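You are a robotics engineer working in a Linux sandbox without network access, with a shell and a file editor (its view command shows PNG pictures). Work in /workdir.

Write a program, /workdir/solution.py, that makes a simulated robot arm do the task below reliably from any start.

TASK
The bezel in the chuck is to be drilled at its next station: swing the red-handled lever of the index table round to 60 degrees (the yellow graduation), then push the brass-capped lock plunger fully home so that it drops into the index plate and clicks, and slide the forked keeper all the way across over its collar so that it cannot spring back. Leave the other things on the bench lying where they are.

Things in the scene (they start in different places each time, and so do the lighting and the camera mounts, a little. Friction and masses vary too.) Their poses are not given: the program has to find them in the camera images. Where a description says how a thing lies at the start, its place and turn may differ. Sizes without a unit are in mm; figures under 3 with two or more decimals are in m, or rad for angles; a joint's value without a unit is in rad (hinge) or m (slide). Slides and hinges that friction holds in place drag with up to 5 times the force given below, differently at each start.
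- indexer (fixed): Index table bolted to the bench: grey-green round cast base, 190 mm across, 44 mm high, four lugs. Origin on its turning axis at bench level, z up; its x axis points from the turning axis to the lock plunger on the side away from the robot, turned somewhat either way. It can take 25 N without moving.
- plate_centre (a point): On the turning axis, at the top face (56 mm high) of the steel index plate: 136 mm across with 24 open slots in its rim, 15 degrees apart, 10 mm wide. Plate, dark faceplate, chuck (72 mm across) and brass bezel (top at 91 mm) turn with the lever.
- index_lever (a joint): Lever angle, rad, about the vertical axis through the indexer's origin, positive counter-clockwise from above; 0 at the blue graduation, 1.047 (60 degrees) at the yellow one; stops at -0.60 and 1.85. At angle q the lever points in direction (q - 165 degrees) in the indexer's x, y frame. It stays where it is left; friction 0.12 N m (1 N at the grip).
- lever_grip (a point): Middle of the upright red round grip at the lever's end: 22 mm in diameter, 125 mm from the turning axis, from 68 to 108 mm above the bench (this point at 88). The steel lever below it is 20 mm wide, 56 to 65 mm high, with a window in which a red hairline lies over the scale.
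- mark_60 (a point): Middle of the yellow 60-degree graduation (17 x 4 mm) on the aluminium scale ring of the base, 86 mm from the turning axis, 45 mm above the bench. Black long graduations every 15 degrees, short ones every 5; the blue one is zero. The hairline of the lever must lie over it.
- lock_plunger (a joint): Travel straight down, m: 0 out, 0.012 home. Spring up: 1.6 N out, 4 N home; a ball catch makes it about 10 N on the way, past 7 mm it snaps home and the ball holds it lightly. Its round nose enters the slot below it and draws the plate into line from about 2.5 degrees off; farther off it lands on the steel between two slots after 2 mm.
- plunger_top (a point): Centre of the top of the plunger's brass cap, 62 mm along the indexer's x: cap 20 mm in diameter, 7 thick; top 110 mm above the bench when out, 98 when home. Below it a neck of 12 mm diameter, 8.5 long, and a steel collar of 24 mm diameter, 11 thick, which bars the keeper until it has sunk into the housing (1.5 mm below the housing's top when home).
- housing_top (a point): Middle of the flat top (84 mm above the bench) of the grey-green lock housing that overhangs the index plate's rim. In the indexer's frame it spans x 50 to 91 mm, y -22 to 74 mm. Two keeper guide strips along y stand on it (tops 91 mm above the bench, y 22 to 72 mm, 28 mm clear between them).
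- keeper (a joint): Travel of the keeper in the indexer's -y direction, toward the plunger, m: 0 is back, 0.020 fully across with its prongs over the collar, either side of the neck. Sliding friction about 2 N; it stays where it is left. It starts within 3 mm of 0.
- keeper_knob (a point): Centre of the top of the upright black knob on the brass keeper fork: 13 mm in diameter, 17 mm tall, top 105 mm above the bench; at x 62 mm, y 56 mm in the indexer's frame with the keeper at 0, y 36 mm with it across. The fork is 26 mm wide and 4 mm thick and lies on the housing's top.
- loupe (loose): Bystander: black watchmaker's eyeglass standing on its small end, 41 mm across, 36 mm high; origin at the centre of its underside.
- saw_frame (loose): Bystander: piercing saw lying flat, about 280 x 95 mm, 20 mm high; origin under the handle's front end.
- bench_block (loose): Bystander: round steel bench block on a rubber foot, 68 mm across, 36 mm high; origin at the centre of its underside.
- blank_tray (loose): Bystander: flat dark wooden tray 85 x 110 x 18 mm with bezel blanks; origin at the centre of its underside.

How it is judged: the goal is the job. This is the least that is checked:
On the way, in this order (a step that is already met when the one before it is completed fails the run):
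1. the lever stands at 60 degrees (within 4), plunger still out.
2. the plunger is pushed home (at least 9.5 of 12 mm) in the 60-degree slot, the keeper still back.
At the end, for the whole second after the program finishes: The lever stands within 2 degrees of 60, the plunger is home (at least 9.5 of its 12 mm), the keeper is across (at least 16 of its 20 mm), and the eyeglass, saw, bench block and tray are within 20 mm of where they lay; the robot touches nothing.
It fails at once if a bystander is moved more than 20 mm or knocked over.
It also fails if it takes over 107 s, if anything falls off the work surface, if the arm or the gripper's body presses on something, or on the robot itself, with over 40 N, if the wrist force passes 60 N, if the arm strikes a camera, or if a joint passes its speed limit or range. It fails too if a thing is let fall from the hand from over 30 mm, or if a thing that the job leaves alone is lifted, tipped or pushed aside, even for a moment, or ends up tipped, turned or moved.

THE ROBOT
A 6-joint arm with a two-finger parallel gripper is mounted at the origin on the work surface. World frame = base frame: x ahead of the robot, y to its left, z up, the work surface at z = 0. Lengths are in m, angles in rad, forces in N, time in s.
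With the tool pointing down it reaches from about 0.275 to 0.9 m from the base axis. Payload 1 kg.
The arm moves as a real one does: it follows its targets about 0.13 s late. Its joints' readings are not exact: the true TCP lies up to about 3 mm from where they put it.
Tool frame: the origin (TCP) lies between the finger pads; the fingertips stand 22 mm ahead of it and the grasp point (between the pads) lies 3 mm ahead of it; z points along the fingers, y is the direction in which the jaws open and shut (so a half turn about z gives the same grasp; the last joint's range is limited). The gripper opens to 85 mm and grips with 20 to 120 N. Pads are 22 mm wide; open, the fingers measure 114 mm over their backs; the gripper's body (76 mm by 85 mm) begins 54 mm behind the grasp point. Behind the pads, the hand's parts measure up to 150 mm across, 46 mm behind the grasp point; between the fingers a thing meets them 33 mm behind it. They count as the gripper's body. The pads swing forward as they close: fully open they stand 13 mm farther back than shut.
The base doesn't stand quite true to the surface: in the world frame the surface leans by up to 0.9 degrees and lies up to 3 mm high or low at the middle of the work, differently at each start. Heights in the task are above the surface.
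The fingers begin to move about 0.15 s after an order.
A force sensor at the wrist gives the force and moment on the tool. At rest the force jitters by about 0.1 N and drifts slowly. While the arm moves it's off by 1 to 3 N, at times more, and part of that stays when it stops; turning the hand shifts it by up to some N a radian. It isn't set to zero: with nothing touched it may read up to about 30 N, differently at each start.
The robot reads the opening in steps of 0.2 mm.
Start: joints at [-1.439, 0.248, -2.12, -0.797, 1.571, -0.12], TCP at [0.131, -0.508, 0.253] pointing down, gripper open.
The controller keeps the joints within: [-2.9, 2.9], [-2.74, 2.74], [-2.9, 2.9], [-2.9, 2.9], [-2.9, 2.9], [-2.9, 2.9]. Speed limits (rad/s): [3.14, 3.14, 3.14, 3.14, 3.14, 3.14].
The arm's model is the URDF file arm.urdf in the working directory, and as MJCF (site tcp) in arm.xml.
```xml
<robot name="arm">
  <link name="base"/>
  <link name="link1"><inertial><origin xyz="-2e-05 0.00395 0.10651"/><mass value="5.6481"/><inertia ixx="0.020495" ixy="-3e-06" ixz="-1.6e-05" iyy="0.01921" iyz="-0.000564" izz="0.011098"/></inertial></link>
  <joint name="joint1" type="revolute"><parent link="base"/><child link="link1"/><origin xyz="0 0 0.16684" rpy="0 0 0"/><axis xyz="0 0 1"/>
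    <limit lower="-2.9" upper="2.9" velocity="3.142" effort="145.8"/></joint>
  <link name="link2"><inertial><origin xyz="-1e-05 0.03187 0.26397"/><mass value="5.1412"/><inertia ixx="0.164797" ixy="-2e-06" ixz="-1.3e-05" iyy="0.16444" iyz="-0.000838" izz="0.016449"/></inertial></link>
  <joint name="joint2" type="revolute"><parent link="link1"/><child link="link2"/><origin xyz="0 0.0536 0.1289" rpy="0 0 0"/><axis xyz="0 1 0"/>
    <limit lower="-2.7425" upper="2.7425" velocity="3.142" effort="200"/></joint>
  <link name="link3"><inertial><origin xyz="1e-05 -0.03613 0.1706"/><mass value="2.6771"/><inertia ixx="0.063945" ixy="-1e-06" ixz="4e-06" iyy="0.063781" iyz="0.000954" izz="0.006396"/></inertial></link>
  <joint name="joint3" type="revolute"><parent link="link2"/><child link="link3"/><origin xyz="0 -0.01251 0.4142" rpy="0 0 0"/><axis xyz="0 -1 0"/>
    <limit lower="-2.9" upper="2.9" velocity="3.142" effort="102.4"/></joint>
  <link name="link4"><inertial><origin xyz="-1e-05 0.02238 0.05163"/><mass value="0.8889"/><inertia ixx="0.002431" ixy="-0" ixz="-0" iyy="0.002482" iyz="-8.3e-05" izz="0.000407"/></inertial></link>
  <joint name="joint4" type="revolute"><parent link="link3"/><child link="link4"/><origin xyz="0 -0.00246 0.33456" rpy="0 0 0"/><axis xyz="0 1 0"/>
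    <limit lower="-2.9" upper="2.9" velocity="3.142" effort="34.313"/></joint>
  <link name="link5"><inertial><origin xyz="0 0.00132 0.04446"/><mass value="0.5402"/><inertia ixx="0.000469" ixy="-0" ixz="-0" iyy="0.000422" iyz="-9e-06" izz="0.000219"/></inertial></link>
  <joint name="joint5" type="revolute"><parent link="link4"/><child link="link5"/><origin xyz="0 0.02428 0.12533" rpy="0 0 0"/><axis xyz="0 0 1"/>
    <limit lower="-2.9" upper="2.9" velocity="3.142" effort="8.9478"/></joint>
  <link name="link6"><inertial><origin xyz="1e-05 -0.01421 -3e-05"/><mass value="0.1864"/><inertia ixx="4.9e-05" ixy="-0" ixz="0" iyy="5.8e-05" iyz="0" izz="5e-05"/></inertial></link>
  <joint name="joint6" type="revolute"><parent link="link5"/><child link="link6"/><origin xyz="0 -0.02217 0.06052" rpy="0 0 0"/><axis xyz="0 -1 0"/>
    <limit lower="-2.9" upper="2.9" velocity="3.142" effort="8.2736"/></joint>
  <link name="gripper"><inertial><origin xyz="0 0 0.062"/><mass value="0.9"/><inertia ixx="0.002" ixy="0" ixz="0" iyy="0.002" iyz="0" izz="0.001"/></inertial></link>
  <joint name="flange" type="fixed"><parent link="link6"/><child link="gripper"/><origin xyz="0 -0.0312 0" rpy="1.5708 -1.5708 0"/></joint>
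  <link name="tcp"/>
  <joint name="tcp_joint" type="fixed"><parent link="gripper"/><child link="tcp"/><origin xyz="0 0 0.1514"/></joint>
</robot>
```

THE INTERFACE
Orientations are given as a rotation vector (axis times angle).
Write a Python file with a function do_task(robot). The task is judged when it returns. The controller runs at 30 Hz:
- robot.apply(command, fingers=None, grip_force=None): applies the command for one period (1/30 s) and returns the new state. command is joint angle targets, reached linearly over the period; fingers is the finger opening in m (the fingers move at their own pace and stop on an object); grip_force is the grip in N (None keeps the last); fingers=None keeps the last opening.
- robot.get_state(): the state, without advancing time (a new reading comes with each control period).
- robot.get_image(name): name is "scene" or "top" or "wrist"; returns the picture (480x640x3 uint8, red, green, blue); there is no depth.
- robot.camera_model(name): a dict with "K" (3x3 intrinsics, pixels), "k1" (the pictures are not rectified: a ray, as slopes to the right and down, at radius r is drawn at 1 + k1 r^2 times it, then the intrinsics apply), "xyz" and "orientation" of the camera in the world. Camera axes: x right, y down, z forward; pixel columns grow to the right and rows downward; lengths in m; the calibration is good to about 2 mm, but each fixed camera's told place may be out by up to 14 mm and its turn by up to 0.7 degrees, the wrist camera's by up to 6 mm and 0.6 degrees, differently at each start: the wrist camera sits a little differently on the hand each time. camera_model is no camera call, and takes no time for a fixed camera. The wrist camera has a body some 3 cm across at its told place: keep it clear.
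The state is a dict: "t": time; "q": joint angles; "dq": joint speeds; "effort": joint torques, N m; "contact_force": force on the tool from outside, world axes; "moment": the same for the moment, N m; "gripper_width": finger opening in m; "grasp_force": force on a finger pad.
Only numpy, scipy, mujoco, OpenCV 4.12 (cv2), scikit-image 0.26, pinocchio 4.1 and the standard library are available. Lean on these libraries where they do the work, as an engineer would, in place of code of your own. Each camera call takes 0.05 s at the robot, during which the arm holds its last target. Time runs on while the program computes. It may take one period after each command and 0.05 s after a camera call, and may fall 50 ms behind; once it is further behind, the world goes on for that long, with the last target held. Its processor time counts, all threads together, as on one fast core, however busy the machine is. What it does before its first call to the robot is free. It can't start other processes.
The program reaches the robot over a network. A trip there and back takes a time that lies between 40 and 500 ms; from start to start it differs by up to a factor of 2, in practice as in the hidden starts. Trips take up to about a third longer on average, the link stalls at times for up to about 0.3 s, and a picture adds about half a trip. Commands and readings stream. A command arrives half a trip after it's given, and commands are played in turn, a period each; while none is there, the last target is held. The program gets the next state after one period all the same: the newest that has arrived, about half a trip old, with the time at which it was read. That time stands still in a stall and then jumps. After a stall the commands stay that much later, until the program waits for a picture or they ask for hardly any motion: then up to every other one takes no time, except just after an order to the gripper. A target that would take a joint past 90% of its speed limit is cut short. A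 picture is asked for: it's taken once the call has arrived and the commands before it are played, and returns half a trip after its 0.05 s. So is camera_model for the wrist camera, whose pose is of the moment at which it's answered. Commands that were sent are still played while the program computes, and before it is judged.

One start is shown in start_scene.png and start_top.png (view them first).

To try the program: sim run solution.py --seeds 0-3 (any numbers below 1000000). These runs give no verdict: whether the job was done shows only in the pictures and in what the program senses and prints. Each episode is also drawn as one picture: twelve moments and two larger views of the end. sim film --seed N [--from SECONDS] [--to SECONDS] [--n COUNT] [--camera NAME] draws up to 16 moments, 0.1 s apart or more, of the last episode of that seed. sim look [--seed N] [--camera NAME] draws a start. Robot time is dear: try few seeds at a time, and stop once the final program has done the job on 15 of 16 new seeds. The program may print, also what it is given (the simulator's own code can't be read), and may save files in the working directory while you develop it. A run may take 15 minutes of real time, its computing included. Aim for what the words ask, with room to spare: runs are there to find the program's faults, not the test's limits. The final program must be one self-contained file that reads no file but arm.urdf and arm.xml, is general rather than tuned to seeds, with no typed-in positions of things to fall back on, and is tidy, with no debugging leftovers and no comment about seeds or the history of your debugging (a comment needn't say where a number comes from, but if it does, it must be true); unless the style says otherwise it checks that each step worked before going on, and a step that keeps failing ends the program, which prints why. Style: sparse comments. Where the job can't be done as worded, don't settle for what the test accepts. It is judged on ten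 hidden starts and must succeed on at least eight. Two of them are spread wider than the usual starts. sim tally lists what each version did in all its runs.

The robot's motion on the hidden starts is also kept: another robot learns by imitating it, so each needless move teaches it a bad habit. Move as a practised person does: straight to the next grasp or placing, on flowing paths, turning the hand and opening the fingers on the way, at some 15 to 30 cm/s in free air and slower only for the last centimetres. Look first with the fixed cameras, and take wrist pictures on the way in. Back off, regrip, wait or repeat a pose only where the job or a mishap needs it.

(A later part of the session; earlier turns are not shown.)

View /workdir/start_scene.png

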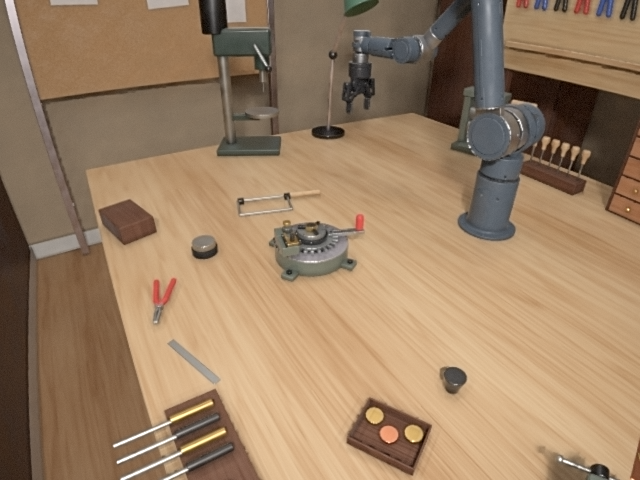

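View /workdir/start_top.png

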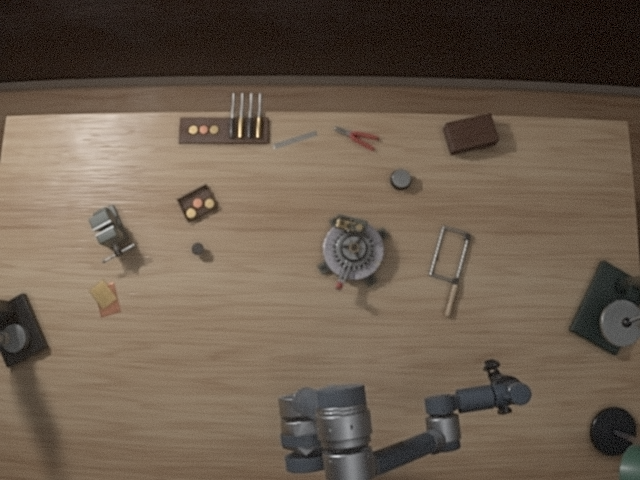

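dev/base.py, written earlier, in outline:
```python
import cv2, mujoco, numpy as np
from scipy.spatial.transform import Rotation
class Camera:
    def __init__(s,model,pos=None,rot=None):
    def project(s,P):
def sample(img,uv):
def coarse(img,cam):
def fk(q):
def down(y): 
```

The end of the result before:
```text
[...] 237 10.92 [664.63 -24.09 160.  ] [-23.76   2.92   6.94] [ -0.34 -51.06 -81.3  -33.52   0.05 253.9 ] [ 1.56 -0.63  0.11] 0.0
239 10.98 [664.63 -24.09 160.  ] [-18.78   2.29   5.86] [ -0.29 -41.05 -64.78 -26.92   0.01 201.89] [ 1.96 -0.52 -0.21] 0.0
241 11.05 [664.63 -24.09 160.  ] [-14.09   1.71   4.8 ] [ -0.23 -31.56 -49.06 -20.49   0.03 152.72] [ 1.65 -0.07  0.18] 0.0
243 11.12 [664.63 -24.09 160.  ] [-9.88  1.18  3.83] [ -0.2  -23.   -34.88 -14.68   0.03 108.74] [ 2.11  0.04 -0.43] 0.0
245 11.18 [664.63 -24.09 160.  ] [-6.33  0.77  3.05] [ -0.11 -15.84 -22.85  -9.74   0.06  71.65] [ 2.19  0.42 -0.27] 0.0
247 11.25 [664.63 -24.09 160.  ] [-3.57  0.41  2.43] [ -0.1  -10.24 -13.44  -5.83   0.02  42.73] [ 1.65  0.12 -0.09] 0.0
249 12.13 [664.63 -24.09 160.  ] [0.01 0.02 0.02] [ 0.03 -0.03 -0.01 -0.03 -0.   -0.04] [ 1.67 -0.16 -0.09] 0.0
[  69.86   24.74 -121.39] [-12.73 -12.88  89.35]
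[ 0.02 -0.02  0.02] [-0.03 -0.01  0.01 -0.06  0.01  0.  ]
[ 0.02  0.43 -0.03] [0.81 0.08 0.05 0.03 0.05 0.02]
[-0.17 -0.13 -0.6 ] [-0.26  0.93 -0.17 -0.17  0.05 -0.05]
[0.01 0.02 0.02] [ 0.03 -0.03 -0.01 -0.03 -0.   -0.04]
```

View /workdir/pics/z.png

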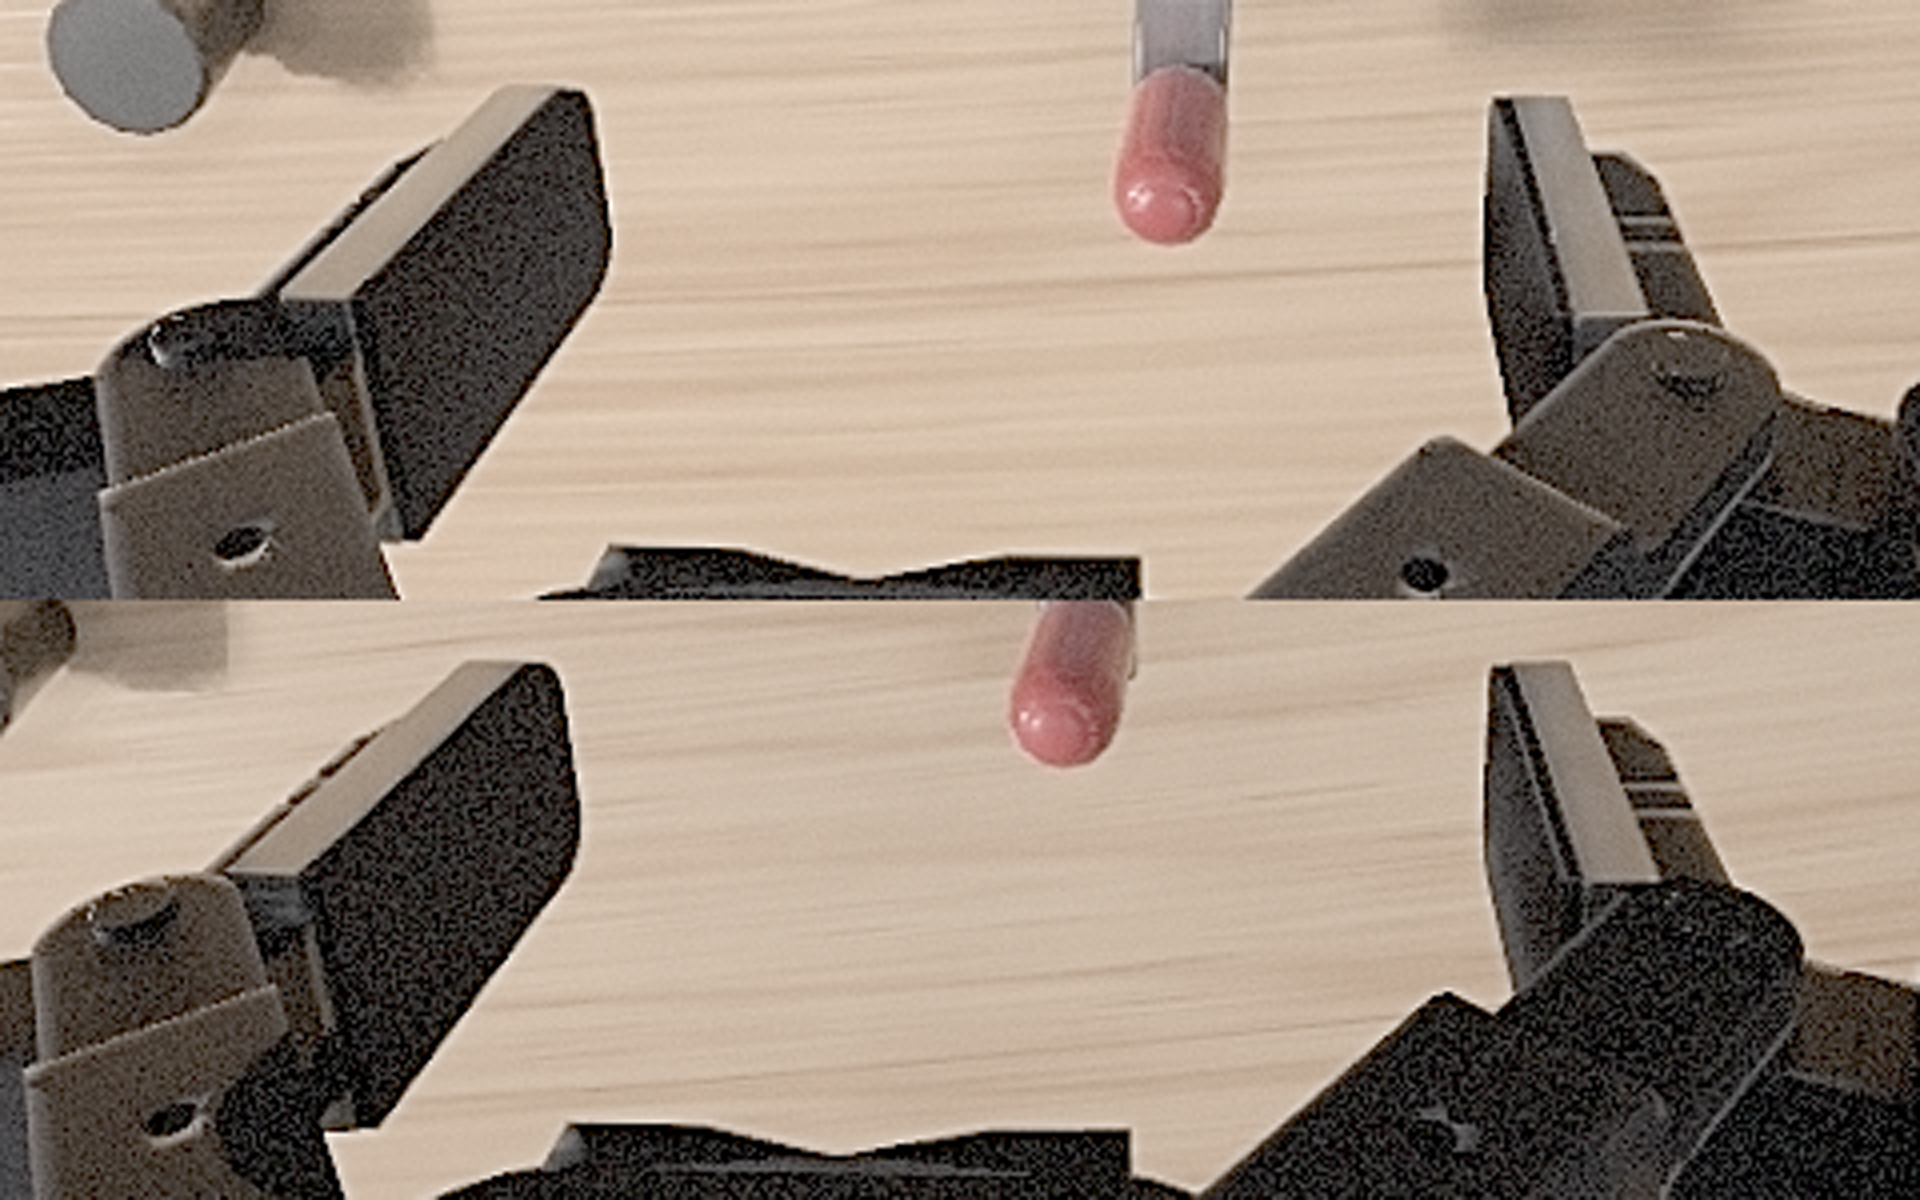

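```bash
cd /workdir; cat > dev/t2.py <<'E'
import sys;sys.path.insert(0,'dev')
from base import *
import pickle
out=[]
for k in (0,1):
    D=pickle.load(open(f'data/hover_{k}.pkl','rb'))
    im=D['pics'][2][0]
    f=cv2.GaussianBlur(im.astype(np.float32),(0,0),0.8)+10
    L=np.log(f);R,G,B=L[...,0],L[...,1],L[...,2]
    ch=[(R-B)*250+60,(G-B)*400+60,(R-G)*400+100]
    out.append(np.hstack([np.clip(c,0,255).astype('uint8')[:420,:560] for c in ch]))
    im=D['pics'][0][0]
    f=cv2.GaussianBlur(im.astype(np.float32),(0,0),0.8)+10
    L=np.log(f);R,G,B=L[...,0],L[...,1],L[...,2]
    ch=[(R-B)*250+60,(G-B)*400+60,(R-G)*400+100]
    out.append(np.hstack([np.clip(c,0,255).astype('uint8')[:420,:560] for c in ch]))
cv2.imwrite('pics/z.png',np.vstack(out))
D=pickle.load(open(f'data/hover_1.pkl','rb'))
cv2.imwrite('pics/z2.png',cv2.resize(D['pics'][2][0][0:300,160:430,::-1],None,fx=5,fy=5,interpolation=cv2.INTER_CUBIC))
E
python dev/t2.py
```

View /workdir/pics/z.png

View /workdir/pics/z2.png

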